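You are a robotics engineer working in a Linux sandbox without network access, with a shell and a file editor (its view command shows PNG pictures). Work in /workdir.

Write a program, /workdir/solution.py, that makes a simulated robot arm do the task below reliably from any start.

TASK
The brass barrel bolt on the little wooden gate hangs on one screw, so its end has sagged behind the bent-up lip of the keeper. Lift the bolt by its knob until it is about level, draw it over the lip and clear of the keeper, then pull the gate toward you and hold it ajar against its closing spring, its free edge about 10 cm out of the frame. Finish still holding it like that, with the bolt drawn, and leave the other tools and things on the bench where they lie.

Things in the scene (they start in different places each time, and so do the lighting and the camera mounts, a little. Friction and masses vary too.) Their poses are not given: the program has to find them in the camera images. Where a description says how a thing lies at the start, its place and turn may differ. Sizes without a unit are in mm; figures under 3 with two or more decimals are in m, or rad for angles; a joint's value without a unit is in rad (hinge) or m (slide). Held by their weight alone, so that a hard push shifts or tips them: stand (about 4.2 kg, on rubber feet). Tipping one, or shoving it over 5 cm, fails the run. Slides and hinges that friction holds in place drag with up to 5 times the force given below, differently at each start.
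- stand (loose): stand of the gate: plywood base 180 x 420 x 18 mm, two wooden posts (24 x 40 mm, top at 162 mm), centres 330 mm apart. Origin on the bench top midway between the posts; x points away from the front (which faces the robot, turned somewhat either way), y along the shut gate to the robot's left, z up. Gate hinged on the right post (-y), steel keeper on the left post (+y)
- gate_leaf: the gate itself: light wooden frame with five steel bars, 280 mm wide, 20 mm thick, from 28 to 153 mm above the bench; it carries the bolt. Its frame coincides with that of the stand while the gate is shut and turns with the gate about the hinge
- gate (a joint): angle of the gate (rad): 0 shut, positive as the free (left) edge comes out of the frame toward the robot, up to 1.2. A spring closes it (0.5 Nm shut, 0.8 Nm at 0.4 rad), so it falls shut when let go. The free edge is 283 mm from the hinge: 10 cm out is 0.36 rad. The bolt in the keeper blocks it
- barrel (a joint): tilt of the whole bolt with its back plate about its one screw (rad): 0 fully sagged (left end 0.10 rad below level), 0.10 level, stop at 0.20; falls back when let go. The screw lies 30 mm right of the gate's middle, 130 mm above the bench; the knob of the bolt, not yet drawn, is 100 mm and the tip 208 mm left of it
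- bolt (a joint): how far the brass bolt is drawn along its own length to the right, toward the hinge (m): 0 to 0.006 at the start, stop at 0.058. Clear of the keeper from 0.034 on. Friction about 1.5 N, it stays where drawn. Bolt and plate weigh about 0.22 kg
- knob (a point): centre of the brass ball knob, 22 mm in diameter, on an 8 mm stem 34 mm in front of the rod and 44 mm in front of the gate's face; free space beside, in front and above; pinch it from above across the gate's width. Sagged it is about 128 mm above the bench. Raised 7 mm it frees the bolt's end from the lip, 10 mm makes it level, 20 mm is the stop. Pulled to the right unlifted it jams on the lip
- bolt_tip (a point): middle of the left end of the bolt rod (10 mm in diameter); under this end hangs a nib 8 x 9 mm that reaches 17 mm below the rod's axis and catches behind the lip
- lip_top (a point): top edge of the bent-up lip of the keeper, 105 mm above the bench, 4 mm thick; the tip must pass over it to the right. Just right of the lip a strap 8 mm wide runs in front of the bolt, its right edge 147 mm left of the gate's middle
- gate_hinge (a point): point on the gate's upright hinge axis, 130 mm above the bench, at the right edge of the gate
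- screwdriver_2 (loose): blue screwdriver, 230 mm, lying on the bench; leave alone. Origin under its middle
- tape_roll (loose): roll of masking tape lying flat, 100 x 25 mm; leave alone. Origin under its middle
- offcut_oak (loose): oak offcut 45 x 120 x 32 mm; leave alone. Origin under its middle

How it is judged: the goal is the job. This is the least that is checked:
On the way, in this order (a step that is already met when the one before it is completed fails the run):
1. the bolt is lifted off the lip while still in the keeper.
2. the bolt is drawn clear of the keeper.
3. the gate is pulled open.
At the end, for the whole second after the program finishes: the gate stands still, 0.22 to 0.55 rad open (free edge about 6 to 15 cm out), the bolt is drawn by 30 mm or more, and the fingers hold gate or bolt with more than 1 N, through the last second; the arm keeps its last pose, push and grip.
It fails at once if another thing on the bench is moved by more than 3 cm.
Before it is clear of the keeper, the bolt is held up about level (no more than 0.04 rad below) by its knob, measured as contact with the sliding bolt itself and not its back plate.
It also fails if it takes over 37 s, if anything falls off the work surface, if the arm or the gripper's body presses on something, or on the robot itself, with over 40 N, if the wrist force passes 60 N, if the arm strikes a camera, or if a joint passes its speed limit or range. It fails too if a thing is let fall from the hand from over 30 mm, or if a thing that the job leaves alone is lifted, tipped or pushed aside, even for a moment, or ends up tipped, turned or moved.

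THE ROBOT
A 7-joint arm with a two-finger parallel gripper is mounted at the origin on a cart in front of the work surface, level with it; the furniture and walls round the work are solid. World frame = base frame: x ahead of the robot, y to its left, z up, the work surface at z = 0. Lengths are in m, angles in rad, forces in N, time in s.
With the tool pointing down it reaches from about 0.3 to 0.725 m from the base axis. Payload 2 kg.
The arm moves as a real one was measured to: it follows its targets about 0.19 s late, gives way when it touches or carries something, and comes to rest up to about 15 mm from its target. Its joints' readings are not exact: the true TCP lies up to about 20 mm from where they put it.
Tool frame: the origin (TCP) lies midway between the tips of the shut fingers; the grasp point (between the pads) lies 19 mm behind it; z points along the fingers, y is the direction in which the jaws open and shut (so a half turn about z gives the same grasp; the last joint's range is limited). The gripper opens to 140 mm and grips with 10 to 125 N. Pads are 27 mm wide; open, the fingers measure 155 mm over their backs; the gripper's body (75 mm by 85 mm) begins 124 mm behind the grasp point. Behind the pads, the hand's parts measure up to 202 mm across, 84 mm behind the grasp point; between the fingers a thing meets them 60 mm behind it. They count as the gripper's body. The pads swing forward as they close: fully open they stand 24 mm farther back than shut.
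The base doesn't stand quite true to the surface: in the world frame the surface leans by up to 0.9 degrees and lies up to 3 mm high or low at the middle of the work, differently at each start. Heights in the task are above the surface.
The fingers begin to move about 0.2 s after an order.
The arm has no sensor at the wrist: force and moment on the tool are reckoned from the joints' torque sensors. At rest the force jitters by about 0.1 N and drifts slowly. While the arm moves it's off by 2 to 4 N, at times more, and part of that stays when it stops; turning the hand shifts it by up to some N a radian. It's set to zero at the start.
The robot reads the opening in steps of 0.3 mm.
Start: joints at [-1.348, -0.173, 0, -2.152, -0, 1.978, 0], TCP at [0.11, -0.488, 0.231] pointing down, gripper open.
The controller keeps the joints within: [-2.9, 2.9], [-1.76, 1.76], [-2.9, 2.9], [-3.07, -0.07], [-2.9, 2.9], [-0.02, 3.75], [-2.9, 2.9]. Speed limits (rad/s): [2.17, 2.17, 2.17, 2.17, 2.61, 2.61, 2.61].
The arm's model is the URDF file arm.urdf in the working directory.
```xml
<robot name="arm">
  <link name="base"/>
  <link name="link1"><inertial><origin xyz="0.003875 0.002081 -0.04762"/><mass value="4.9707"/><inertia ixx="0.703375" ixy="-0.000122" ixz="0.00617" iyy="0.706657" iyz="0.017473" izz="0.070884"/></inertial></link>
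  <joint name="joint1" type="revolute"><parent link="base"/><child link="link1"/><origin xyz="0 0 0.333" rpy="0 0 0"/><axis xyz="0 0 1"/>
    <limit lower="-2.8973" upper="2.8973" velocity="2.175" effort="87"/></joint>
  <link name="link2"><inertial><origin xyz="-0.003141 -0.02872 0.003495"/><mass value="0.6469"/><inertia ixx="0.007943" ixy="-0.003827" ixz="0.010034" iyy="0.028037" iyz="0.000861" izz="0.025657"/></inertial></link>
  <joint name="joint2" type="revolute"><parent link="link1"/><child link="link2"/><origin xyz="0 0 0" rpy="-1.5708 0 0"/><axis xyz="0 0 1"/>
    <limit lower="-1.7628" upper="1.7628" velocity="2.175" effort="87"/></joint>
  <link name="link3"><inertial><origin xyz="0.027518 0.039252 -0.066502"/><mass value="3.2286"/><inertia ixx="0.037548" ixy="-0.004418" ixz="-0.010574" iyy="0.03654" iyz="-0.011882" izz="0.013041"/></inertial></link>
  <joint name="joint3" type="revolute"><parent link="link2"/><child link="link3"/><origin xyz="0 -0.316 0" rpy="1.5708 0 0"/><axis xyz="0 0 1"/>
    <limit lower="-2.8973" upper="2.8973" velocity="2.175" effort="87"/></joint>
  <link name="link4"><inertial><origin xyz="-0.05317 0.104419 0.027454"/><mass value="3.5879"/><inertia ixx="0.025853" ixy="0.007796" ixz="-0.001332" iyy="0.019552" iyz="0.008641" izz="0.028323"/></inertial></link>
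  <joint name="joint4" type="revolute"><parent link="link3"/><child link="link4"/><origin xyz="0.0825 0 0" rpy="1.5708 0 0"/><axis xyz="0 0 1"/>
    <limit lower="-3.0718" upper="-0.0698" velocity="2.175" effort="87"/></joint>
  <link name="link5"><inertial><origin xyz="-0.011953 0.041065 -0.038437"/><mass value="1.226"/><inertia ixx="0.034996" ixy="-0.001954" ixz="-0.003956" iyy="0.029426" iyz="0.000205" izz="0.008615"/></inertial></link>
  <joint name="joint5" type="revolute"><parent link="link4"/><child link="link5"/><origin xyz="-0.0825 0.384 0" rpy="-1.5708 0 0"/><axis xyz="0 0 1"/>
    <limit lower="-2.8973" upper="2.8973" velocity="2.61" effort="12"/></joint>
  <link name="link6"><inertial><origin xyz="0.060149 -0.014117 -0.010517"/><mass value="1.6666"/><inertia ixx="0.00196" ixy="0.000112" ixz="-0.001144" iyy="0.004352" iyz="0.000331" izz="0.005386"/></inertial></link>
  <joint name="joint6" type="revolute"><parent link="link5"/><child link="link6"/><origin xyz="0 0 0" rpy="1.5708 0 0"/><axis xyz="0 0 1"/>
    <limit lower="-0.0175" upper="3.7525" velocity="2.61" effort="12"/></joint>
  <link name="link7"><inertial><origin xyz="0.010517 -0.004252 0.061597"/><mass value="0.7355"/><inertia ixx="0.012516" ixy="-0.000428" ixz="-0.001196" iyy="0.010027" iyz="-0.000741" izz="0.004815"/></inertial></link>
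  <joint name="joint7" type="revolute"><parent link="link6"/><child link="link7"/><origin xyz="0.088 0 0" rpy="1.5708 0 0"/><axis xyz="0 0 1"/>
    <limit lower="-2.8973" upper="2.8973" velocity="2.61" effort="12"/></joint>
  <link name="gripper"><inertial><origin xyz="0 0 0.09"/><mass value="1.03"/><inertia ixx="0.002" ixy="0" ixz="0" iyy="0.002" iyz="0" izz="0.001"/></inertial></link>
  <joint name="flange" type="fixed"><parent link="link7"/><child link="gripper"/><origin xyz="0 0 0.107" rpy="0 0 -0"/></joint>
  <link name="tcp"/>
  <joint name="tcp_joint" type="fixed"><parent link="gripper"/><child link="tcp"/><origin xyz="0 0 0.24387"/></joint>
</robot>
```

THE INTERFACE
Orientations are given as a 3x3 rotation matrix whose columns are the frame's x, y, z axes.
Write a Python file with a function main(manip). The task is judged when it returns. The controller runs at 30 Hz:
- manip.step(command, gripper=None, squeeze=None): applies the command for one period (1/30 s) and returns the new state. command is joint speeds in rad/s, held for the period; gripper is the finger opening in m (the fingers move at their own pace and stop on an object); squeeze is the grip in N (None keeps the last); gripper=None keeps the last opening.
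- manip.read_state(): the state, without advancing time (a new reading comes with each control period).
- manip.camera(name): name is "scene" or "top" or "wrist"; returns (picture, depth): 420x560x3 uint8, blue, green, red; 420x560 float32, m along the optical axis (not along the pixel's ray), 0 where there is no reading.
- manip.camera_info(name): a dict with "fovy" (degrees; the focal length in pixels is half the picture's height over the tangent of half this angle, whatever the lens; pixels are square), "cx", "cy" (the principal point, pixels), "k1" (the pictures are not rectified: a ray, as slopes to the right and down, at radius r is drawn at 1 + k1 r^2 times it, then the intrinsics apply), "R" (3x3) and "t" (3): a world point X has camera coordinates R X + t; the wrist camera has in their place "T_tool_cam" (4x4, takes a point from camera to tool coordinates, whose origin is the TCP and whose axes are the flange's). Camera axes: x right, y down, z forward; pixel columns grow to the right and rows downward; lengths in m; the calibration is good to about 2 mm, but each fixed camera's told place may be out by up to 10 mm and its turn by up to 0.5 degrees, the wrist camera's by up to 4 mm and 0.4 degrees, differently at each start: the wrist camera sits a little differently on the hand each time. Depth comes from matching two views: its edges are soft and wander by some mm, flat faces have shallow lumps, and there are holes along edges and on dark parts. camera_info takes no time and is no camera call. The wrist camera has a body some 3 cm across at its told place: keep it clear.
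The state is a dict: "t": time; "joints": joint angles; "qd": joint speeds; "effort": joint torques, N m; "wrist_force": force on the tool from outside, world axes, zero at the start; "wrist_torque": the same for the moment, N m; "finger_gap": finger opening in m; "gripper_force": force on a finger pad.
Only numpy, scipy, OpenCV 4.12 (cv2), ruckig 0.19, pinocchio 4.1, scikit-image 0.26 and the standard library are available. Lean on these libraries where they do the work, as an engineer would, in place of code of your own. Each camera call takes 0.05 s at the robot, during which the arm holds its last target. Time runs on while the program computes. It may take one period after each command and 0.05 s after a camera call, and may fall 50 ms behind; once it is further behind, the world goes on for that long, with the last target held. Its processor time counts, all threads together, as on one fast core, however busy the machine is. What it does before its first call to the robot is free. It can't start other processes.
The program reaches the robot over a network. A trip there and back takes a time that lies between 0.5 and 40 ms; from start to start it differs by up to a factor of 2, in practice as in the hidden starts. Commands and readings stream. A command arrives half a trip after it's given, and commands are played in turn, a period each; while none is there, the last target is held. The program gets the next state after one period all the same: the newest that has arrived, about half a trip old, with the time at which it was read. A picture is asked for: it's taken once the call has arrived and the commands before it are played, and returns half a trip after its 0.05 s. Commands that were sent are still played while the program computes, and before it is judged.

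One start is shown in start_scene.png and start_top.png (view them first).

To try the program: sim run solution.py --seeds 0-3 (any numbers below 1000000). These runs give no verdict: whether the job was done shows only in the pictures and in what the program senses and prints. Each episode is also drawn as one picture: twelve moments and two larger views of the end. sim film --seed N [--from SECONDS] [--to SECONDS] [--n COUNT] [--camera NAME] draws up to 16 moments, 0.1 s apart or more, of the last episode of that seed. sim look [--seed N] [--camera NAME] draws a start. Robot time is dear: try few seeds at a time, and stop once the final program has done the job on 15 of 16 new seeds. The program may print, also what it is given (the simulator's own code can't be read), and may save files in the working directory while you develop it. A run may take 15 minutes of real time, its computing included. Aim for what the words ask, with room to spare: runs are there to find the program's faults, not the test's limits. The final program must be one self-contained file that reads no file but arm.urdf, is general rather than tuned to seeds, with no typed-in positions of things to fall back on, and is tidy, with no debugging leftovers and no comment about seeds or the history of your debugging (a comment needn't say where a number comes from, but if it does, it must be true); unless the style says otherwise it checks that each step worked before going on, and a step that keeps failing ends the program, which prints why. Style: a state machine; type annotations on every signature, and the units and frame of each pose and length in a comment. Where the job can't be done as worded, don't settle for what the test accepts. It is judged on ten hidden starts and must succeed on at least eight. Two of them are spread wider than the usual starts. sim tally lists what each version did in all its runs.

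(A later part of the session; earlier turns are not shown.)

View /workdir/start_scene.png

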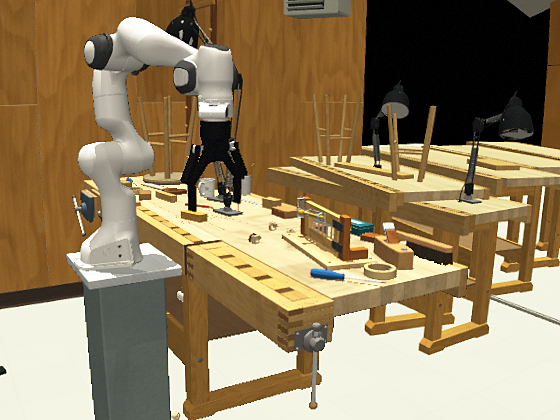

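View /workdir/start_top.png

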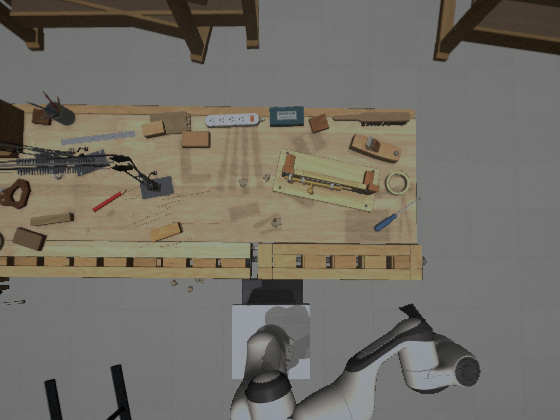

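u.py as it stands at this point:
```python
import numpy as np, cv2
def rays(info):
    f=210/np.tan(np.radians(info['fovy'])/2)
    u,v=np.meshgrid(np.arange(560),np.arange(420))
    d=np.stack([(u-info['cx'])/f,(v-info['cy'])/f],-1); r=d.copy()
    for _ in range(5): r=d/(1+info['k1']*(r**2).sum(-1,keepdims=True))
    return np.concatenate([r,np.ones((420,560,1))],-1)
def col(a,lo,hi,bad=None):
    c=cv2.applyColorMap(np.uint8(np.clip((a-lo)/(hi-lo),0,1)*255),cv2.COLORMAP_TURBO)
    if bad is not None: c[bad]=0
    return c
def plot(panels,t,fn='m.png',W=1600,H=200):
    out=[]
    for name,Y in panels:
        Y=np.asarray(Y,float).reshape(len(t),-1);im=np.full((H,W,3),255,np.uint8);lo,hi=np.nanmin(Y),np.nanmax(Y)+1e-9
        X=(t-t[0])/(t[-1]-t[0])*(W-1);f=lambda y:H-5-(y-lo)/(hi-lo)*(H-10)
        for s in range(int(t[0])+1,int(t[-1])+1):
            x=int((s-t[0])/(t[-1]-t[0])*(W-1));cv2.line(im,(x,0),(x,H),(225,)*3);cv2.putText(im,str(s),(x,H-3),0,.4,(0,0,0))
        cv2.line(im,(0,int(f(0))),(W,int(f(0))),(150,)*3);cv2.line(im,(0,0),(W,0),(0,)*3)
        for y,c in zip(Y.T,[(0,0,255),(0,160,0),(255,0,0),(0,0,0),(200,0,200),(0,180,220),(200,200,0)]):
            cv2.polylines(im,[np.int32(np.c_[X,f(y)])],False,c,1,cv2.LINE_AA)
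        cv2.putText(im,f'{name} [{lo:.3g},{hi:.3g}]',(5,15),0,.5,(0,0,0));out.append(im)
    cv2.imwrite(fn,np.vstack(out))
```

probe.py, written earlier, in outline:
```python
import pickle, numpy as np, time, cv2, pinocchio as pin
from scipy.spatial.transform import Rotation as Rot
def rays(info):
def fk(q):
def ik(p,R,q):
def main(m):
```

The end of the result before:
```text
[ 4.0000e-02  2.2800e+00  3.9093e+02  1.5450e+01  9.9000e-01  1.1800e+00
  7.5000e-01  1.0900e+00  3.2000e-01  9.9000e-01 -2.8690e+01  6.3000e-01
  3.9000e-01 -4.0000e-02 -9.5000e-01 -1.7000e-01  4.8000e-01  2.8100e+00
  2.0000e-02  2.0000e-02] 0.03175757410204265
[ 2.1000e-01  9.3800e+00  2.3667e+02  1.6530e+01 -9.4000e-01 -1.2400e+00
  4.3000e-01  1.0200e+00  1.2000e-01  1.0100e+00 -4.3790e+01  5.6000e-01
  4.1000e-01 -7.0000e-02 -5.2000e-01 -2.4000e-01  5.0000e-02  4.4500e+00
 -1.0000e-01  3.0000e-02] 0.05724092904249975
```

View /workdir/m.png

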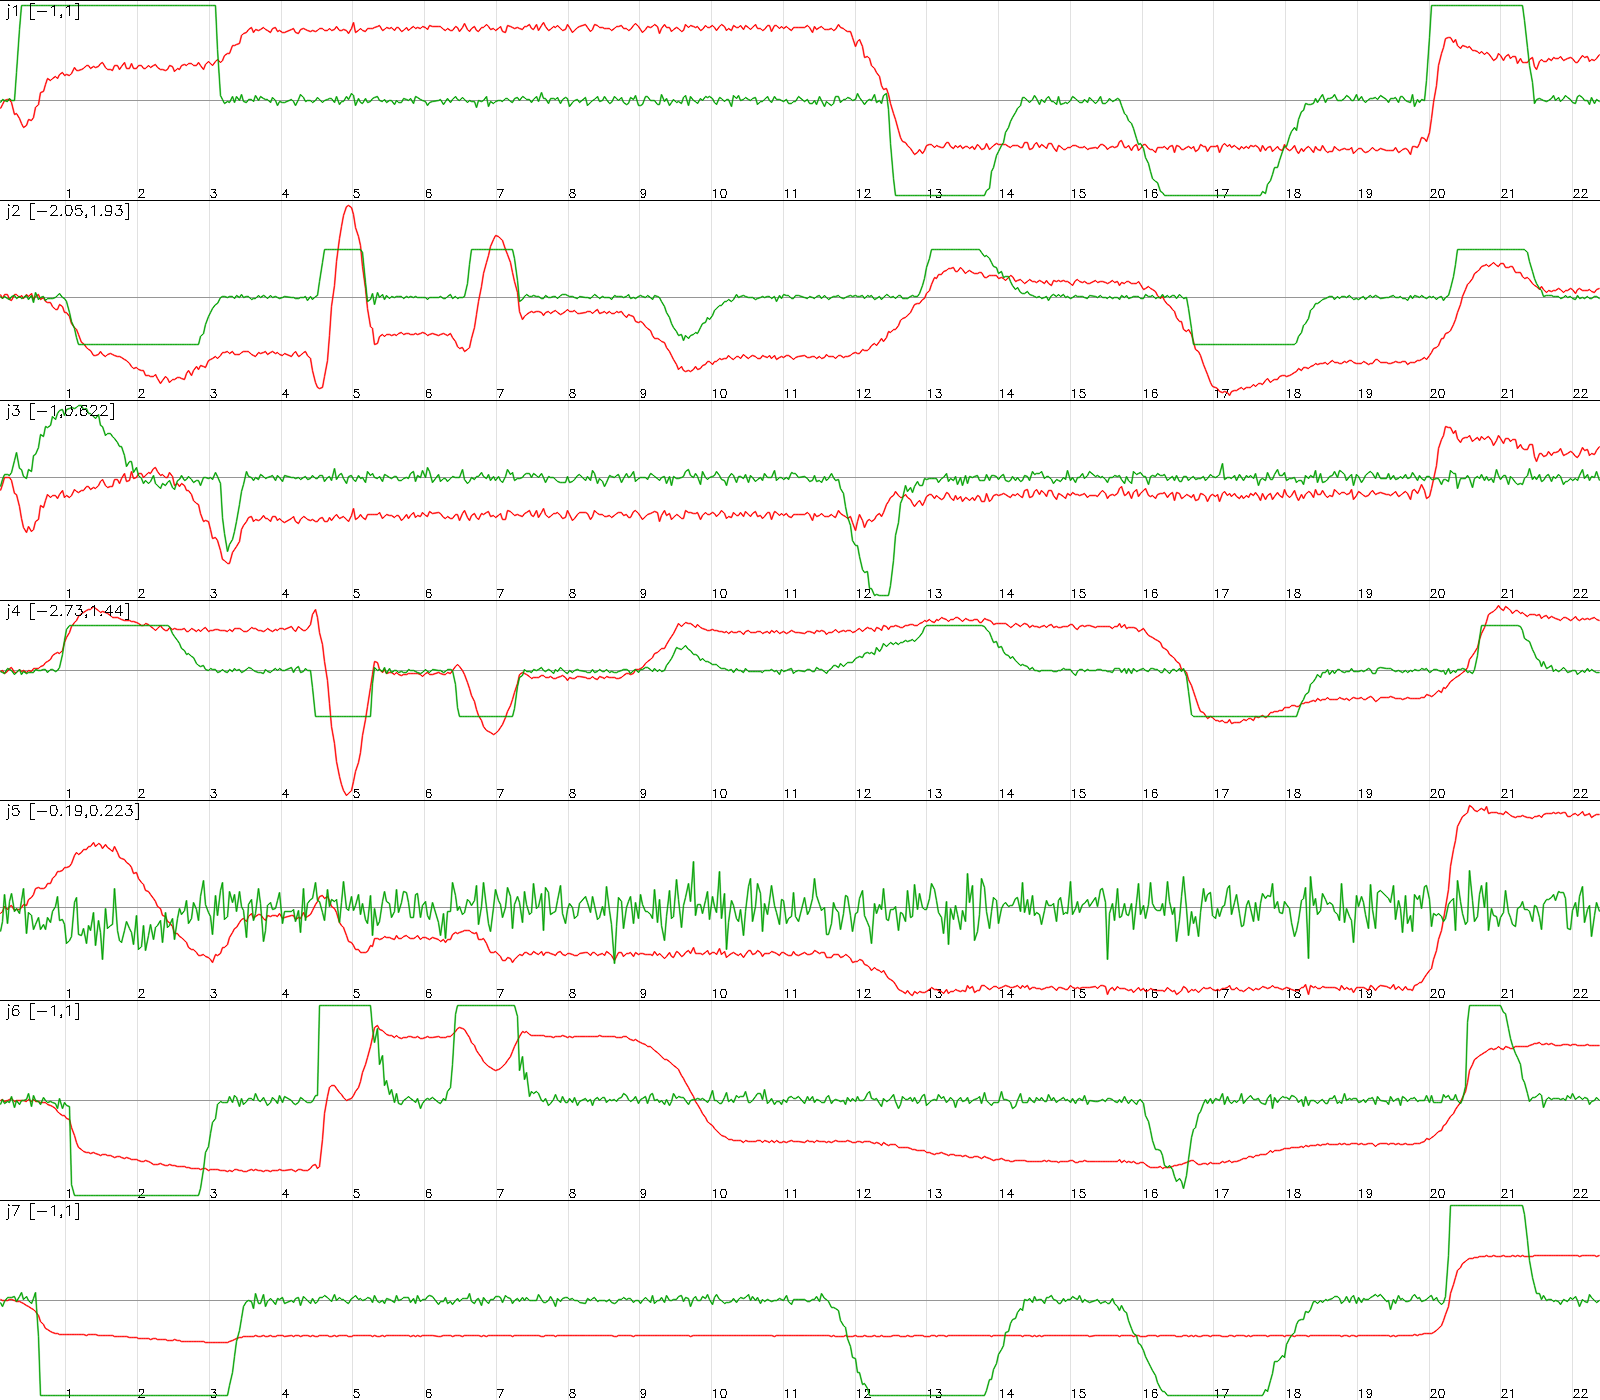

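```bash
cd /workdir; cat > v2.py <<'E'
from u import *
from probe import fk,Rot
from scipy.optimize import least_squares
import pickle,glob
np.set_printoptions(suppress=True,precision=1)
rows=[]
for f in sorted(glob.glob('data/p*')):
    d=pickle.load(open(f,'rb'));Rs=Rot.from_euler('z',d['yaw']).as_matrix()
    print(d['info']['T_tool_cam'][:3,3]*1e3)
    for n,((im,z),s) in enumerate(d['I']):
        Tc=d['info']['T_tool_cam'];T=fk(s['joints']).homogeneous@Tc
        C=(rays(d['info'])*z[...,None])[z>0];P=(C@T[:3,:3].T+T[:3,3]-np.r_[d['c'],0])@Rs
        K=P[(abs(P[:,0]+.06)<.02)&(abs(P[:,1]-.07)<.05)&(abs(P[:,2]-.13)<.02)]
        r=least_squares(lambda c:np.linalg.norm(K-c,axis=1)-.011,np.median(K,0)-[0,0,.008],loss='cauchy',f_scale=.001) if len(K) else None
        B=P[(abs(P[:,2])<.012)&(P[:,0]>-.2)&(P[:,0]<-.09)];pl=np.linalg.lstsq(np.c_[B[:,:2],np.ones(len(B))],B[:,2],rcond=None)[0]
        Tp=P[(abs(P[:,0])<.02)&(abs(P[:,1]-.05)<.06)&(abs(P[:,2]-.157)<.007)]
        Q=C@Tc[:3,:3].T+Tc[:3,3];Q=Q[(Q[:,2]>-.04)&(Q[:,2]<-.008)&(abs(Q[:,0])<.02)&(abs(Q[:,1])<.05)]
        A=Q[(Q[:,1]>0)&(abs(Q[:,0])<.007)]
        print(n,'knob',r and r.x*1e3,r and np.median(abs(r.fun)).round(5),len(K),'bench',pl*1e3,'top',np.median(Tp,0)*1e3,'pad',np.median(A[:,1]).round(4),np.percentile(Q[:,0],[5,25,95])*1e3)
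        if n in(0,4):
            o=np.zeros((420,1600,3),np.uint8);e=np.zeros((300,1600,3),np.uint8);m=(P[:,2]<.175);p=P[m];c=im[z>0][m];i=np.argsort(p[:,2]);p=p[i];c=c[i]
            for a,b in zip(p,c):
                if abs(a[0])<.1:
                    cv2.circle(o,(int(800-a[1]*4000),int(100-a[0]*4000)),3,(b*1.4).tolist(),-1)
                    if a[2]>.1: cv2.circle(e,(int(800-a[1]*4000),int((.175-a[2])*4000)),1,col(a[None,:1],-.06,.02)[0,0].tolist(),-1)
            if n==0: rows+=[o,e]
cv2.imwrite('m.png',np.vstack(rows))
E
python3 v2.py
```

View /workdir/m.png

```text
[ -66.9  -18.4 -222.4]
0 knob [-46.2  48.7 135. ] 0.0005 366 bench [40.6  0.3  8.7] top [  6.1  61.6 160.9] pad 0.0286 [-10.4  -9.6  13.2]
1 knob [-47.6  49.7 134.5] 0.00042 631 bench [41.4  0.7  8.5] top [  4.6  59.9 160.7] pad 0.0286 [-10.3  -9.2  13.4]
2 knob [-48.5  50.6 134.4] 0.00047 987 bench [40.7  1.6  8.4] top [  2.6  52.3 160.5] pad 0.0286 [-10.4  -9.8  13.7]
3 knob [-48.4  50.7 134.6] 0.00042 895 bench [40.5  1.9  8.4] top [  3.4  55.8 160.7] pad 0.0287 [-10.4  -9.7  13.8]
4 knob [-48.1  49.7 134.1] 0.00051 824 bench [40.2  0.1  8.2] top [  2.9  25.1 160.3] pad 0.0287 [-10.4  -9.7  13.6]
5 knob [-48.2  49.3 134.8] 0.00045 752 bench [38.5  0.2  8.7] top [ -0.3  31.3 160.5] pad 0.0286 [-10.4  -9.7  13.1]
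6 knob [-48.4  50.8 134.7] 0.00044 979 bench [40.3  1.9  8.4] top [  2.   47.2 160.6] pad 0.0286 [-10.4  -9.8  11.8]
[ -66.9  -18.4 -222.4]
0 knob [-48.8  23.3 135.7] 0.00044 314 bench [ 15.5 -19.4   8.4] top [  4.9  49.5 160.4] pad 0.032 [-11.3 -10.9  12.1]
1 knob [-49.2  24.7 136.1] 0.00042 490 bench [ 17.6 -19.3   8.7] top [  4.5  51.8 160.5] pad 0.032 [-11.4 -10.7  12.9]
2 knob [-50.1  25.8 137.8] 0.00059 168 bench [ 19.2 -18.7   8.9] top [  2.6  45.4 160.5] pad 0.0319 [-11.4 -10.7  12.8]
3 knob [-49.3  25.9 136.2] 0.00048 378 bench [ 19.3 -18.6   8.9] top [  3.3  47.4 160.6] pad 0.032 [-11.4 -10.7  12.9]
4 knob [-49.5  25.8 135.2] 0.00041 760 bench [ 15.2 -19.4   8. ] top [  2.4  21.9 160.4] pad 0.0319 [-11.3 -10.6  12.8]
5 knob [-49.8  25.2 135.6] 0.00039 720 bench [ 14.9 -20.    8.3] top [  0.   20.5 159.5] pad 0.0319 [-11.3 -10.9  12.6]
6 knob [-49.5  26.4 137.7] 0.00096 170 bench [ 19.  -18.5   9. ] top [  2.1  43.8 160.6] pad 0.032 [-11.4 -10.5  12.8]
```

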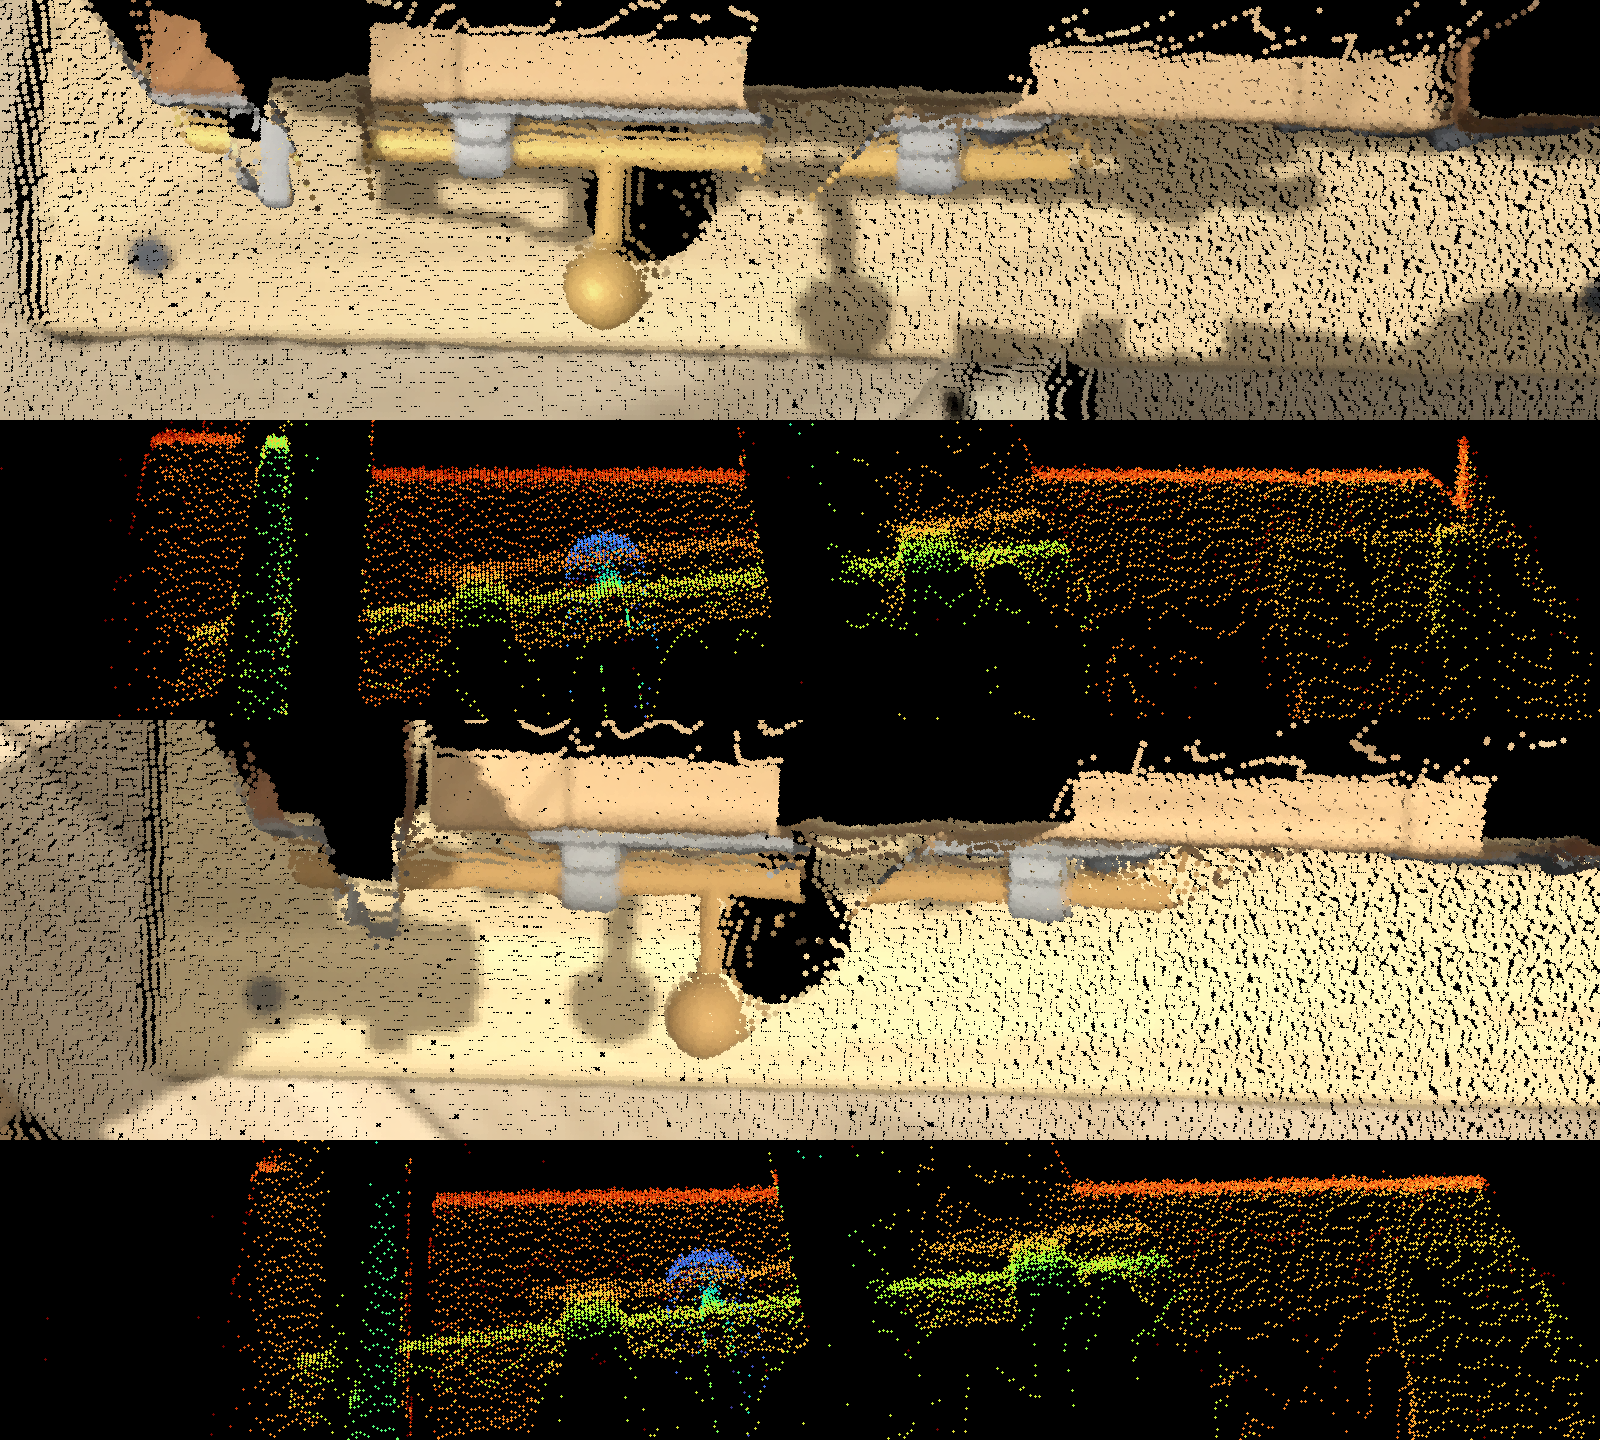

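```bash
cd /workdir; cat > solution.py <<'E'
"""Lift a sagged barrel bolt, draw it clear of its keeper and hold the gate ajar.

Units are m, rad, s and N throughout. Frames:
  world  the arm's base, as the joint readings give it
  tool   origin at the TCP, z along the fingers, y along the jaws' travel
  stand  origin on the bench between the posts, x away from the front, y to the left, z up
A pose named a_b takes points from frame b to frame a.
"""
from collections import Counter, deque
from enum import Enum, auto
from typing import Any, Callable, NamedTuple, Optional

import numpy as np
import pinocchio as pin
from scipy.ndimage import uniform_filter
from scipy.optimize import least_squares
from scipy.spatial import cKDTree

# The gate (m, stand frame, gate shut).
RAIL_TOP = 0.153
POST_TOP = 0.162
POST_Y = 0.165
HINGE = np.array([-0.013, -0.143, 0.130])
SCREW = np.array([-0.020, -0.030, 0.130])  # where the screw's axis crosses the rod's
# The bolt (m, from SCREW along the stand's axes, bolt level and not drawn).
KNOB = np.array([-0.034, 0.100, 0.008])
TIP_Y = 0.208
KNOB_RADIUS = 0.011
ROD_RADIUS = 0.005

# The job.
SAGGED = -0.10           # rad above level
CARRY_TILT = 0.025       # rad above level, leaving room for the arm to give way
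TILT_TOLERANCE = 0.025   # rad
DRAWN = 0.047            # m along the bolt, midway between clear and the stop
DRAWN_ENOUGH = 0.039     # m along the bolt
AJAR = 0.36              # rad about the hinge: free edge 0.10 m out
AJAR_TOLERANCE = 0.05    # rad
MAX_FAILURES = 3         # of any one step
TIME_LIMIT = 36.0        # s

# The hand.
GRASP_POINT = np.array([0.0, 0.0, -0.017])  # m, tool frame: where the knob is pinched
HAND_DOWN = np.diag([1.0, -1.0, -1.0])      # tool axes in the stand frame, camera in front
OPENING = 0.060                             # m between the pads
SQUEEZE = 50.0                              # N
HOVER = 0.075                               # m of the grasp point above the knob
SURVEY_TCP = np.array([-0.05, 0.0, 0.31])   # m, stand frame
SURVEY_PITCH = 0.4                          # rad, lets the camera see past the fingers
FORCE_LIMIT = 18.0                          # N, less than it takes to tip the stand

# The arm, roughly as identified from its response to free moves.
DT = 1 / 30                                                       # s
DELAY_STEPS = 3                                                   # command to reading
DAMPING_LAG = 0.11                                                # s
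JOINT_STIFFNESS = np.diag([40.0, 30, 50, 25, 35, 25, 10])         # Nm/rad
FLANGE_STIFFNESS = np.diag([400.0, 400, 400, 15, 15, 15])         # N/m and Nm/rad
JOINT_FRICTION = np.array([0.65, 0.95, 0.5, 0.9, 0.6, 0.55, 0.33])  # Nm
FRICTION_SPEED = 0.006                                            # rad/s, friction fully fed
INTEGRAL_GAIN = 2.5                                               # 1/s
MAX_TRIM = 0.12                                                   # rad
MAX_SPEED = 1.6                                                   # rad/s


class Step(Enum):
    FIND_STAND = auto()
    SURVEY = auto()
    ALIGN = auto()
    GRASP = auto()
    LIFT = auto()
    DRAW = auto()
    PULL = auto()
    HOLD = auto()
    LET_GO = auto()
    DONE = auto()


class StepFailed(Exception):
    """A step's check did not pass."""


class Latch(NamedTuple):
    """The mechanism's three joints."""
    tilt: float   # rad, bolt above level
    draw: float   # m, along the bolt
    swing: float  # rad, gate about its hinge


# ---------------------------------------------------------------- geometry

def turn(axis: str, angle: float) -> np.ndarray:
    """Rotation matrix for an angle (rad) about 'x', 'y' or 'z'."""
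    return pin.utils.rotate(axis, float(angle))


def carry(a_b: pin.SE3, points: np.ndarray) -> np.ndarray:
    """Points (m) of frame b in frame a."""
    return points @ a_b.rotation.T + a_b.translation


def crop(points: np.ndarray, centre: Any, half_size: Any) -> np.ndarray:
    """The points inside a box (all m, one frame)."""
    return points[(np.abs(points - centre) < half_size).all(axis=1)]


def ease(s: float) -> float:
    """Minimum-jerk progress from 0 to 1."""
    s = min(s, 1.0)
    return s ** 3 * (10 - 15 * s + 6 * s * s)


def require(condition: bool, reason: str) -> None:
    if not condition:
        raise StepFailed(reason)


def knob_pose(latch: Latch) -> pin.SE3:
    """Pose (m, stand frame) of the knob's centre, with axes that turn with the bolt."""
    tilt, swing = turn("x", latch.tilt), turn("z", latch.swing)
    on_gate = SCREW + tilt @ (KNOB - [0.0, latch.draw, 0.0])
    return pin.SE3(swing @ tilt, HINGE + swing @ (on_gate - HINGE))


def latch_at(knob: np.ndarray) -> Latch:
    """The joints that put the knob's centre at a point (m, stand frame)."""
    x, y, _ = knob - HINGE
    swing = np.arctan2(-x, y) + np.arcsin((SCREW + KNOB - HINGE)[0] / np.hypot(x, y))
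    _, y, z = HINGE + turn("z", -swing) @ (knob - HINGE) - SCREW
    along = np.sqrt(max(y * y + z * z - KNOB[2] ** 2, 0.0))
    return Latch(np.arctan2(z, y) - np.arctan2(KNOB[2], along), KNOB[1] - along, swing)


# -------------------------------------------------------------- perception

class DepthCamera:
    def __init__(self, manip: Any, name: str) -> None:
        self.manip, self.name = manip, name
        self.info = manip.camera_info(name)
        self.rays: Optional[np.ndarray] = None

    def points(self) -> np.ndarray:
        """Take a picture and return its points (m, camera frame)."""
        _, depth = self.manip.camera(self.name)
        if self.rays is None:
            focal = depth.shape[0] / 2 / np.tan(np.radians(self.info["fovy"]) / 2)
            rows, cols = np.indices(depth.shape)
            right, down = (cols - self.info["cx"]) / focal, (rows - self.info["cy"]) / focal
            stretch = np.ones(depth.shape)
            for _ in range(4):
                stretch = 1 + self.info["k1"] * (right ** 2 + down ** 2) / stretch ** 2
            self.rays = np.dstack([right / stretch, down / stretch, np.ones(depth.shape)])
        seen = depth > 0
        return self.rays[seen] * depth[seen, None]


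def find_ridge(points: np.ndarray, yaws: np.ndarray) -> pin.SE3:
    """Stand's rough pose in the points' frame (m, bench at z = 0), trying these yaws (rad).

    Rail and posts are the one long, thin, free-standing ridge at their height.
    """
    cell, length = 0.005, 0.37  # m
    high = points[np.abs(points[:, 2] - RAIL_TOP) < 0.025, :2]
    require(len(high) > 50, "nothing as tall as the gate in view")
    high = np.unique(np.round(high / cell * 2), axis=0) * cell / 2
    best_score, best = -1.0, pin.SE3.Identity()
    for yaw in yaws:
        axes = turn("z", yaw)
        local = high @ axes[:2, :2]
        corner = local.min(axis=0) - 0.05
        cells = np.round((local - corner) / cell).astype(int)
        grid = np.zeros(cells.max(axis=0) + 10)
        grid[tuple(cells.T)] = 1.0
        narrow, wide = (uniform_filter(grid, (n, round(length / cell) + 1), mode="constant")
                        for n in (5, 21))
        score = narrow - wide
        if score.max() > best_score:
            peak = corner + cell * np.array(np.unravel_index(score.argmax(), score.shape))
            best_score, best = score.max(), pin.SE3(axes, axes @ np.append(peak, 0.0))
    require(best_score > 0.25, "no ridge shaped like the gate in view")
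    return best


def level_on_bench(points: np.ndarray) -> pin.SE3:
    """Pose that lays a rough stand frame flat on the bench; points in m, in that frame."""
    bench = crop(points[::23], (0.0, 0.0, 0.0), (0.35, 0.35, 0.05))
    bench = bench[(bench[:, 0] < -0.10) | (np.abs(bench[:, 1]) > 0.25)]
    require(len(bench) > 200, "too little of the bench in view")
    design = np.column_stack([bench[:, :2], np.ones(len(bench))])
    a, b, height = least_squares(lambda plane: design @ plane - bench[:, 2],
                                 [0.0, 0.0, np.median(bench[:, 2])],
                                 loss="cauchy", f_scale=0.002).x
    return pin.SE3(pin.exp3(np.array([b, -a, 0.0])), np.array([0.0, 0.0, height]))


def centre_on_gate(points: np.ndarray) -> pin.SE3:
    """Stand's pose from rail and posts; points in m, in a level, nearly right stand frame."""
    rail = crop(points, (0.0, 0.0, RAIL_TOP + 0.001), (0.025, 0.125, 0.004))
    require(len(rail) > 300, "the gate's top rail is not in view")
    slope, offset = np.polyfit(rail[:, 1], rail[:, 0], 1)
    offset += np.percentile(rail[:, 0] - slope * rail[:, 1] - offset, [3, 97]).mean()
    along_rail = pin.SE3(turn("z", -np.arctan(slope)), np.array([offset, 0.0, 0.0]))
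    points = carry(along_rail.inverse(), points)
    middles = []
    for y in (-POST_Y, POST_Y):
        post = crop(points, (0.0, y, POST_TOP), (0.009, 0.04, 0.004))
        require(len(post) > 60, "a post of the stand is not in view")
        middles.append(np.percentile(post[:, 1], [5, 95]).mean())
    return along_rail * pin.SE3(np.eye(3), np.array([0.0, np.mean(middles), 0.0]))


def find_knob(points: np.ndarray) -> np.ndarray:
    """Centre of the ball, looked for along its whole travel (all m, stand frame)."""
    middle = knob_pose(Latch(SAGGED, 0.025, 0.0)).translation
    near = crop(points, middle + [-0.006, 0.0, 0.003], (0.016, 0.05, 0.02))
    require(len(near) > 60, "the knob is not in view")
    crowd = cKDTree(near).query_ball_point(near[::5], KNOB_RADIUS, return_length=True)
    fit = least_squares(lambda centre: np.linalg.norm(near - centre, axis=1) - KNOB_RADIUS,
                        near[::5][crowd.argmax()] - [0.0, 0.0, KNOB_RADIUS],
                        loss="cauchy", f_scale=0.001)
    require(np.mean(np.abs(fit.fun) < 0.002) > 0.5, "no ball where the knob should be")
    return fit.x


def jaw_offset(points: np.ndarray, gap: float) -> float:
    """How far along y the camera misplaces the pad that faces it (all m, tool frame)."""
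    pad = crop(points, (0.0, gap / 2, -0.025), (0.007, 0.010, 0.013))
    require(len(pad) > 30, "the finger pad is not in view")
    return float(np.median(pad[:, 1]) - gap / 2)


# --------------------------------------------------------------------- arm

class Arm:
    """Follows paths closely by feeding lag and friction forward and integrating the rest."""

    def __init__(self, manip: Any) -> None:
        self.manip = manip
        self.model = pin.buildModelFromUrdf("arm.urdf")
        self.data = self.model.createData()
        self.state = manip.read_state()
        self.wanted = np.array(self.state["joints"])  # rad, where the joints should be
        self.target = self.wanted.copy()              # rad, what the controller is told
        self.trim = np.zeros(7)                       # rad, integral of the joints' error
        self.history = deque([self.wanted] * DELAY_STEPS, maxlen=DELAY_STEPS)

    def pose(self, joints: Optional[np.ndarray] = None) -> pin.SE3:
        """world_tool (m) for these joint angles (rad), by default the measured ones."""
        joints = self.state["joints"] if joints is None else joints
        pin.framesForwardKinematics(self.model, self.data, joints)
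        return self.data.oMf[self.model.getFrameId("tcp")].copy()

    def jacobian(self, joints: np.ndarray, frame: str) -> np.ndarray:
        return pin.computeFrameJacobian(self.model, self.data, joints,
                                        self.model.getFrameId(frame), pin.LOCAL_WORLD_ALIGNED)

    def solve(self, world_tool: pin.SE3) -> np.ndarray:
        """Joint angles (rad) near the present ones for a pose (m)."""
        low, high = self.model.lowerPositionLimit + 0.1, self.model.upperPositionLimit - 0.1
        joints = self.wanted
        for _ in range(100):
            now = self.pose(joints)
            error = np.append(world_tool.translation - now.translation,
                              pin.log3(world_tool.rotation @ now.rotation.T))
            if np.abs(error).max() < 1e-6:
                return joints
            jac = self.jacobian(joints, "tcp")
            jac[:, 2] = 0.0  # the third joint stays put, which keeps the elbow up
            change = jac.T @ np.linalg.solve(jac @ jac.T + 1e-5 * np.eye(6), error)
            joints = np.clip(joints + change / max(1.0, np.abs(change).max() / 0.2), low, high)
        raise StepFailed("the pose is out of the arm's reach")

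    def track(self, wanted: np.ndarray, gain: float) -> None:
        """Run one period toward these joint angles (rad), with this integral gain (1/s)."""
        speed = (wanted - self.wanted) / DT
        error = self.history[0] - self.state["joints"]
        self.trim = np.clip(self.trim + gain * DT * error, -MAX_TRIM, MAX_TRIM)
        jac = self.jacobian(wanted, "gripper")
        friction = np.linalg.solve(JOINT_STIFFNESS + jac.T @ FLANGE_STIFFNESS @ jac,
                                   JOINT_FRICTION * np.tanh((speed + error) / FRICTION_SPEED))
        target = wanted + DAMPING_LAG * speed + friction + self.trim
        command = np.clip((target - self.target) / DT, -MAX_SPEED, MAX_SPEED)
        self.state = self.manip.step(command)
        self.target = self.target + command * DT
        self.wanted = wanted
        self.history.append(wanted)

    def travel(self, world_tool: pin.SE3) -> None:
        """Go through free space to a pose (m) and come to rest."""
        start, goal = self.wanted, self.solve(world_tool)
        steps = round((1.0 + np.abs(goal - start).max()) / DT)
        for i in range(1, steps + 1):
            self.track(start + (goal - start) * ease(i / steps), 0.0)
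        for _ in range(round(0.4 / DT)):
            self.track(goal, INTEGRAL_GAIN)
        self.rest(0.2)

    def follow(self, path: Callable[[float], pin.SE3], duration: float) -> None:
        """Follow world_tool (m) from path(0) to path(1) in a time (s); give way if blocked."""
        unloaded = np.array(self.state["wrist_force"])
        load = np.zeros(3)  # N, world axes, smoothed
        for i in range(1, round((duration + 1.2) / DT)):
            goal = path(ease(i * DT / duration))
            self.track(self.solve(goal), INTEGRAL_GAIN)
            load += 0.3 * (self.state["wrist_force"] - unloaded - load)
            if np.linalg.norm(load) > FORCE_LIMIT:
                self.relax()
                raise StepFailed(f"the hand met {np.linalg.norm(load):.0f} N of resistance")
            miss = np.linalg.norm(self.pose().translation - goal.translation)
            if i * DT > duration + 0.2 and miss < 0.001:
                return

    def relax(self) -> None:
        """Stop pushing and stay where the arm is."""
        self.wanted = np.array(self.state["joints"])
        self.history.extend([self.wanted] * DELAY_STEPS)
        self.trim = np.zeros(7)
        for _ in range(round(0.3 / DT)):
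            self.track(self.wanted, 0.0)

    def rest(self, duration: float, opening: Optional[float] = None) -> None:
        """Keep the target for a time (s), with a new finger opening (m) if one is given."""
        for _ in range(round(duration / DT)):
            self.state = self.manip.step(np.zeros(7), gripper=opening, squeeze=SQUEEZE)


# ----------------------------------------------------------- state machine

class GateOpener:
    """Each step returns the next one, or raises StepFailed."""

    def __init__(self, manip: Any) -> None:
        self.arm = Arm(manip)
        self.top = DepthCamera(manip, "top")
        self.wrist = DepthCamera(manip, "wrist")
        self.tool_camera = pin.SE3(np.array(self.wrist.info["T_tool_cam"]))  # m
        self.world_stand = pin.SE3.Identity()  # m, found by FIND_STAND, SURVEY and ALIGN
        self.knob_tool = pin.SE3.Identity()    # m, the grip, found by GRASP
        self.start = Latch(SAGGED, 0.0, 0.0)   # the latch at rest, found by SURVEY

    def look(self) -> np.ndarray:
        """What the wrist camera sees (m, stand frame)."""
        points = self.wrist.points()
        self.arm.rest(DT)
        return carry(self.world_stand.inverse() * self.arm.pose() * self.tool_camera, points)

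    def over_knob(self, height: float) -> pin.SE3:
        """world_tool (m), square to the resting bolt, grasp point a height (m) above the knob."""
        knob_tool = pin.SE3(HAND_DOWN, [0.0, 0.0, height] - HAND_DOWN @ GRASP_POINT)
        return self.world_stand * knob_pose(self.start) * knob_tool

    def latch(self, joints: Optional[np.ndarray] = None) -> Latch:
        """Where the hand holds the latch at these joint angles (rad), by default as measured."""
        stand_knob = self.world_stand.inverse() * self.arm.pose(joints) * self.knob_tool.inverse()
        return latch_at(stand_knob.translation)

    def holds_knob(self) -> bool:
        state = self.arm.state
        return abs(state["finger_gap"] - 2 * KNOB_RADIUS) < 0.005 and state["gripper_force"] > 5.0

    def go_straight(self, world_tool: pin.SE3, duration: float) -> None:
        """Move the hand to a pose (m) in a time (s)."""
        start = self.arm.pose(self.arm.wanted)
        self.arm.follow(lambda s: pin.SE3.Interpolate(start, world_tool, s), duration)

    def work_latch(self, goal: Latch, duration: float) -> None:
        """Carry the knob to the goal in a time (s), the hand turning with the bolt."""
        start = np.array(self.latch(self.arm.wanted))

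        def hand(s: float) -> pin.SE3:
            latch = Latch(*(start + s * (np.array(goal) - start)))
            return self.world_stand * knob_pose(latch) * self.knob_tool

        skew = pin.log6(hand(0.0).inverse() * self.arm.pose(self.arm.wanted))
        self.arm.follow(lambda s: hand(s) * pin.exp6(skew * (1.0 - s)), duration)
        require(self.holds_knob(), "the knob slipped from the fingers")

    def find_stand(self) -> Step:
        self.arm.rest(DT, OPENING)
        top_world = pin.SE3(np.array(self.top.info["R"]), np.array(self.top.info["t"]))
        points = carry(top_world.inverse(), self.top.points())
        in_reach = (points[:, 0] > 0.25) & (np.hypot(points[:, 0], points[:, 1]) < 0.95)
        self.world_stand = find_ridge(points[in_reach], np.radians(np.arange(-75, 76, 3)))
        return Step.SURVEY

    def survey(self) -> Step:
        self.arm.travel(self.world_stand * pin.SE3(turn("y", -SURVEY_PITCH) @ HAND_DOWN, SURVEY_TCP))
        points = self.look()
        change = level_on_bench(points)
        points = crop(points, (0.0, 0.0, RAIL_TOP), (0.12, 0.25, 0.07))
        change *= find_ridge(carry(change.inverse(), points), np.radians(np.arange(-10, 11, 2)))
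        change *= centre_on_gate(carry(change.inverse(), points))
        knob = find_knob(carry(change.inverse(), points))
        self.world_stand = self.world_stand * change
        self.start = Latch(SAGGED, latch_at(knob).draw, 0.0)
        return Step.ALIGN

    def align(self) -> Step:
        """Look again from close by, where the arm's errors are those of the grasp."""
        self.arm.travel(self.over_knob(HOVER))
        in_tool = carry(self.tool_camera, self.wrist.points())
        self.tool_camera.translation[1] -= jaw_offset(in_tool, self.arm.state["finger_gap"])
        shift = find_knob(self.look()) - knob_pose(self.start).translation
        require(np.linalg.norm(shift) < 0.015, "the two views of the knob disagree")
        self.world_stand = self.world_stand * pin.SE3(np.eye(3), shift)
        return Step.GRASP

    def grasp(self) -> Step:
        goal = self.over_knob(0.0)
        self.go_straight(goal, 1.6)
        miss = np.linalg.norm(self.arm.pose().translation - goal.translation)
        require(miss < 0.004, "the hand did not reach the knob")
        self.arm.rest(0.3, 2 * KNOB_RADIUS + 0.008)
        self.arm.rest(0.7, 0.0)
        require(self.holds_knob(), "the fingers did not close on the knob")
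        tool_knob = self.arm.pose().inverse() * self.world_stand * knob_pose(self.start)
        tool_knob.translation[1] = 0.0  # closing centres the ball between the pads
        self.knob_tool = tool_knob.inverse()
        return Step.LIFT

    def lift(self) -> Step:
        self.work_latch(self.start._replace(tilt=CARRY_TILT), 2.0)
        self.look()
        tilt = self.latch().tilt
        require(abs(tilt - CARRY_TILT) < TILT_TOLERANCE, f"the bolt is {tilt:+.3f} rad off level")
        return Step.DRAW

    def draw(self) -> Step:
        self.work_latch(Latch(CARRY_TILT, DRAWN, 0.0), 3.5)
        self.look()
        draw = self.latch().draw
        require(draw > DRAWN_ENOUGH, f"the bolt is drawn only {draw:.3f} m")
        return Step.PULL

    def pull(self) -> Step:
        self.work_latch(Latch(CARRY_TILT, DRAWN, AJAR), 3.0)
        return Step.HOLD

    def hold(self) -> Step:
        self.arm.rest(0.7)
        self.look()
        return Step.DONE

    def let_go(self) -> Step:
        self.arm.rest(0.6, OPENING)
        self.arm.relax()
        self.go_straight(pin.SE3(np.eye(3), np.array([0.0, 0.0, HOVER])) * self.arm.pose(), 1.0)
        return Step.SURVEY

    def run(self) -> None:
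        step, failures = Step.FIND_STAND, Counter()
        while step is not Step.DONE:
            try:
                step = getattr(self, step.name.lower())()
            except StepFailed as failure:
                print(f"{step.name} failed: {failure}")
                return


def main(manip: Any) -> None:
    GateOpener(manip).run()
E
cat > off.py <<'E'
import numpy as np, pinocchio as pin, solution as S, sys
from collections import deque
from multiprocessing import Pool
class Fake:
    def __init__(s,q,fs,delay):
        s.m=pin.buildModelFromUrdf('arm.urdf');s.d=s.m.createData();s.q=q.copy();s.v=np.zeros(7);s.qt=q.copy();s.Q=deque([np.zeros(7)]*delay);s.t=0
        s.f=np.array([.75,1.1,.5,1,.7,.63,.39])*fs;s.b=np.array([0,.9,.15,-.45,0,0,0]);s.F=lambda v:np.zeros(3);s.log=[]
    def read_state(s): return dict(t=s.t,joints=s.q.copy(),qd=s.v.copy(),wrist_force=np.zeros(3),finger_gap=.022,gripper_force=50)
    def camera_info(s,n): return dict(T_tool_cam=np.eye(4))
    def step(s,c,gripper=None,squeeze=None):
        s.Q.append(c);c=s.Q.popleft();h=1/240
        J=pin.computeFrameJacobian(s.m,s.d,s.q,s.m.getFrameId('gripper'),pin.LOCAL_WORLD_ALIGNED);Jt=pin.computeFrameJacobian(s.m,s.d,s.q,s.m.getFrameId('tcp'),pin.LOCAL_WORLD_ALIGNED)[:3]
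        M=pin.crba(s.m,s.d,s.q);M=np.triu(M)+np.triu(M,1).T+.1*np.eye(7)
        K=S.JOINT_STIFFNESS+J.T@S.FLANGE_STIFFNESS@J;D=1.15*np.diag([4,6,5,5,3,2,1])+J.T@np.diag([37]*3+[2]*3)@J;A=M+h*D
        for _ in range(8):
            s.qt+=c*h;r=M@s.v+h*(K@(s.qt-s.q)+s.b+Jt.T@s.F(Jt@s.v));v=s.v
            for _ in range(8):
                for j in range(7):
                    x=r[j]-A[j]@v+A[j,j]*v[j];v[j]=np.sign(x)*max(abs(x)-h*s.f[j],0)/A[j,j]
            s.q+=v*h
        s.t+=1/30;s.log.append(s.q.copy());return s.read_state()
def one(a):
    ki,v0,yaw,fs,dl,fb=a;S.INTEGRAL_GAIN=ki;S.FRICTION_SPEED=v0
    f=Fake(np.array([0,-.173,0,-2.152,0,1.978,0]),fs,dl);g=S.GateOpener(f);R=S.turn('z',yaw);g.world_stand=pin.SE3(R,np.array([.58,0,0]))
    g.arm.travel(g.over_knob(.075));g.go_straight(g.over_knob(0),1.6);g.arm.rest(1);m=np.linalg.norm(g.arm.pose().translation-g.over_knob(0).translation)
    g.knob_tool=(g.world_stand*S.knob_pose(g.start)).inverse()*g.arm.pose()
    f.F=lambda v:np.array([0,0,-1.5])-R[:,1]*fb*np.tanh(R[:,1]@v/.006)
    g.work_latch(S.Latch(.025,0,0),2);f.log=[];g.work_latch(S.Latch(.025,.047,0),3.5);L=np.array([g.latch(q) for q in f.log]);l=L[L[:,1]<.036]
    return m*1e3,l[:,0].min(),l[:,0].max(),L[:,1].max(),abs(L[:,2]).max(),f.t
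if __name__=='__main__':
  np.set_printoptions(suppress=True,precision=3)
  with Pool(4) as p:
    for ki in (1.5,2.5,3.5):
        for v0 in (.003,.006,.015):
            r=np.array(p.map(one,[(ki,v0,y,fs,dl,fb) for y in(-.6,.1,.7) for fs,dl in((.7,3),(1,2),(1.3,2)) for fb in (2,7)]));print(ki,v0,r.min(0),r.max(0))
E
OMP_NUM_THREADS=1 python3 off.py
```

```text
1.5 0.003 [ 0.599 -0.011  0.023  0.047  0.002 10.6  ] [ 1.073  0.027  0.051  0.051  0.017 14.033]
1.5 0.006 [ 0.84  -0.013  0.022  0.047  0.003 11.667] [ 1.48   0.026  0.053  0.051  0.016 14.033]
1.5 0.015 [ 0.655 -0.016  0.029  0.046  0.003 11.067] [ 2.316  0.026  0.055  0.052  0.014 14.033]
2.5 0.003 [ 0.318  0.002  0.023  0.047  0.003 10.6  ] [ 1.128  0.023  0.046  0.051  0.026 13.733]
2.5 0.006 [ 0.607 -0.004  0.021  0.047  0.003 10.6  ] [ 2.794  0.025  0.058  0.051  0.025 14.033]
2.5 0.015 [ 0.624 -0.016  0.027  0.046  0.004 10.633] [ 2.251  0.024  0.056  0.052  0.021 13.733]
3.5 0.003 [ 0.274 -0.     0.026  0.047  0.002 10.6  ] [ 1.349  0.022  0.047  0.051  0.027 13.4  ]
3.5 0.006 [ 0.367 -0.004  0.027  0.047  0.002 10.6  ] [ 1.154  0.023  0.052  0.051  0.028 13.7  ]
3.5 0.015 [ 0.463 -0.008  0.028  0.047  0.004 10.967] [ 1.373  0.028  0.059  0.051  0.022 13.733]
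```

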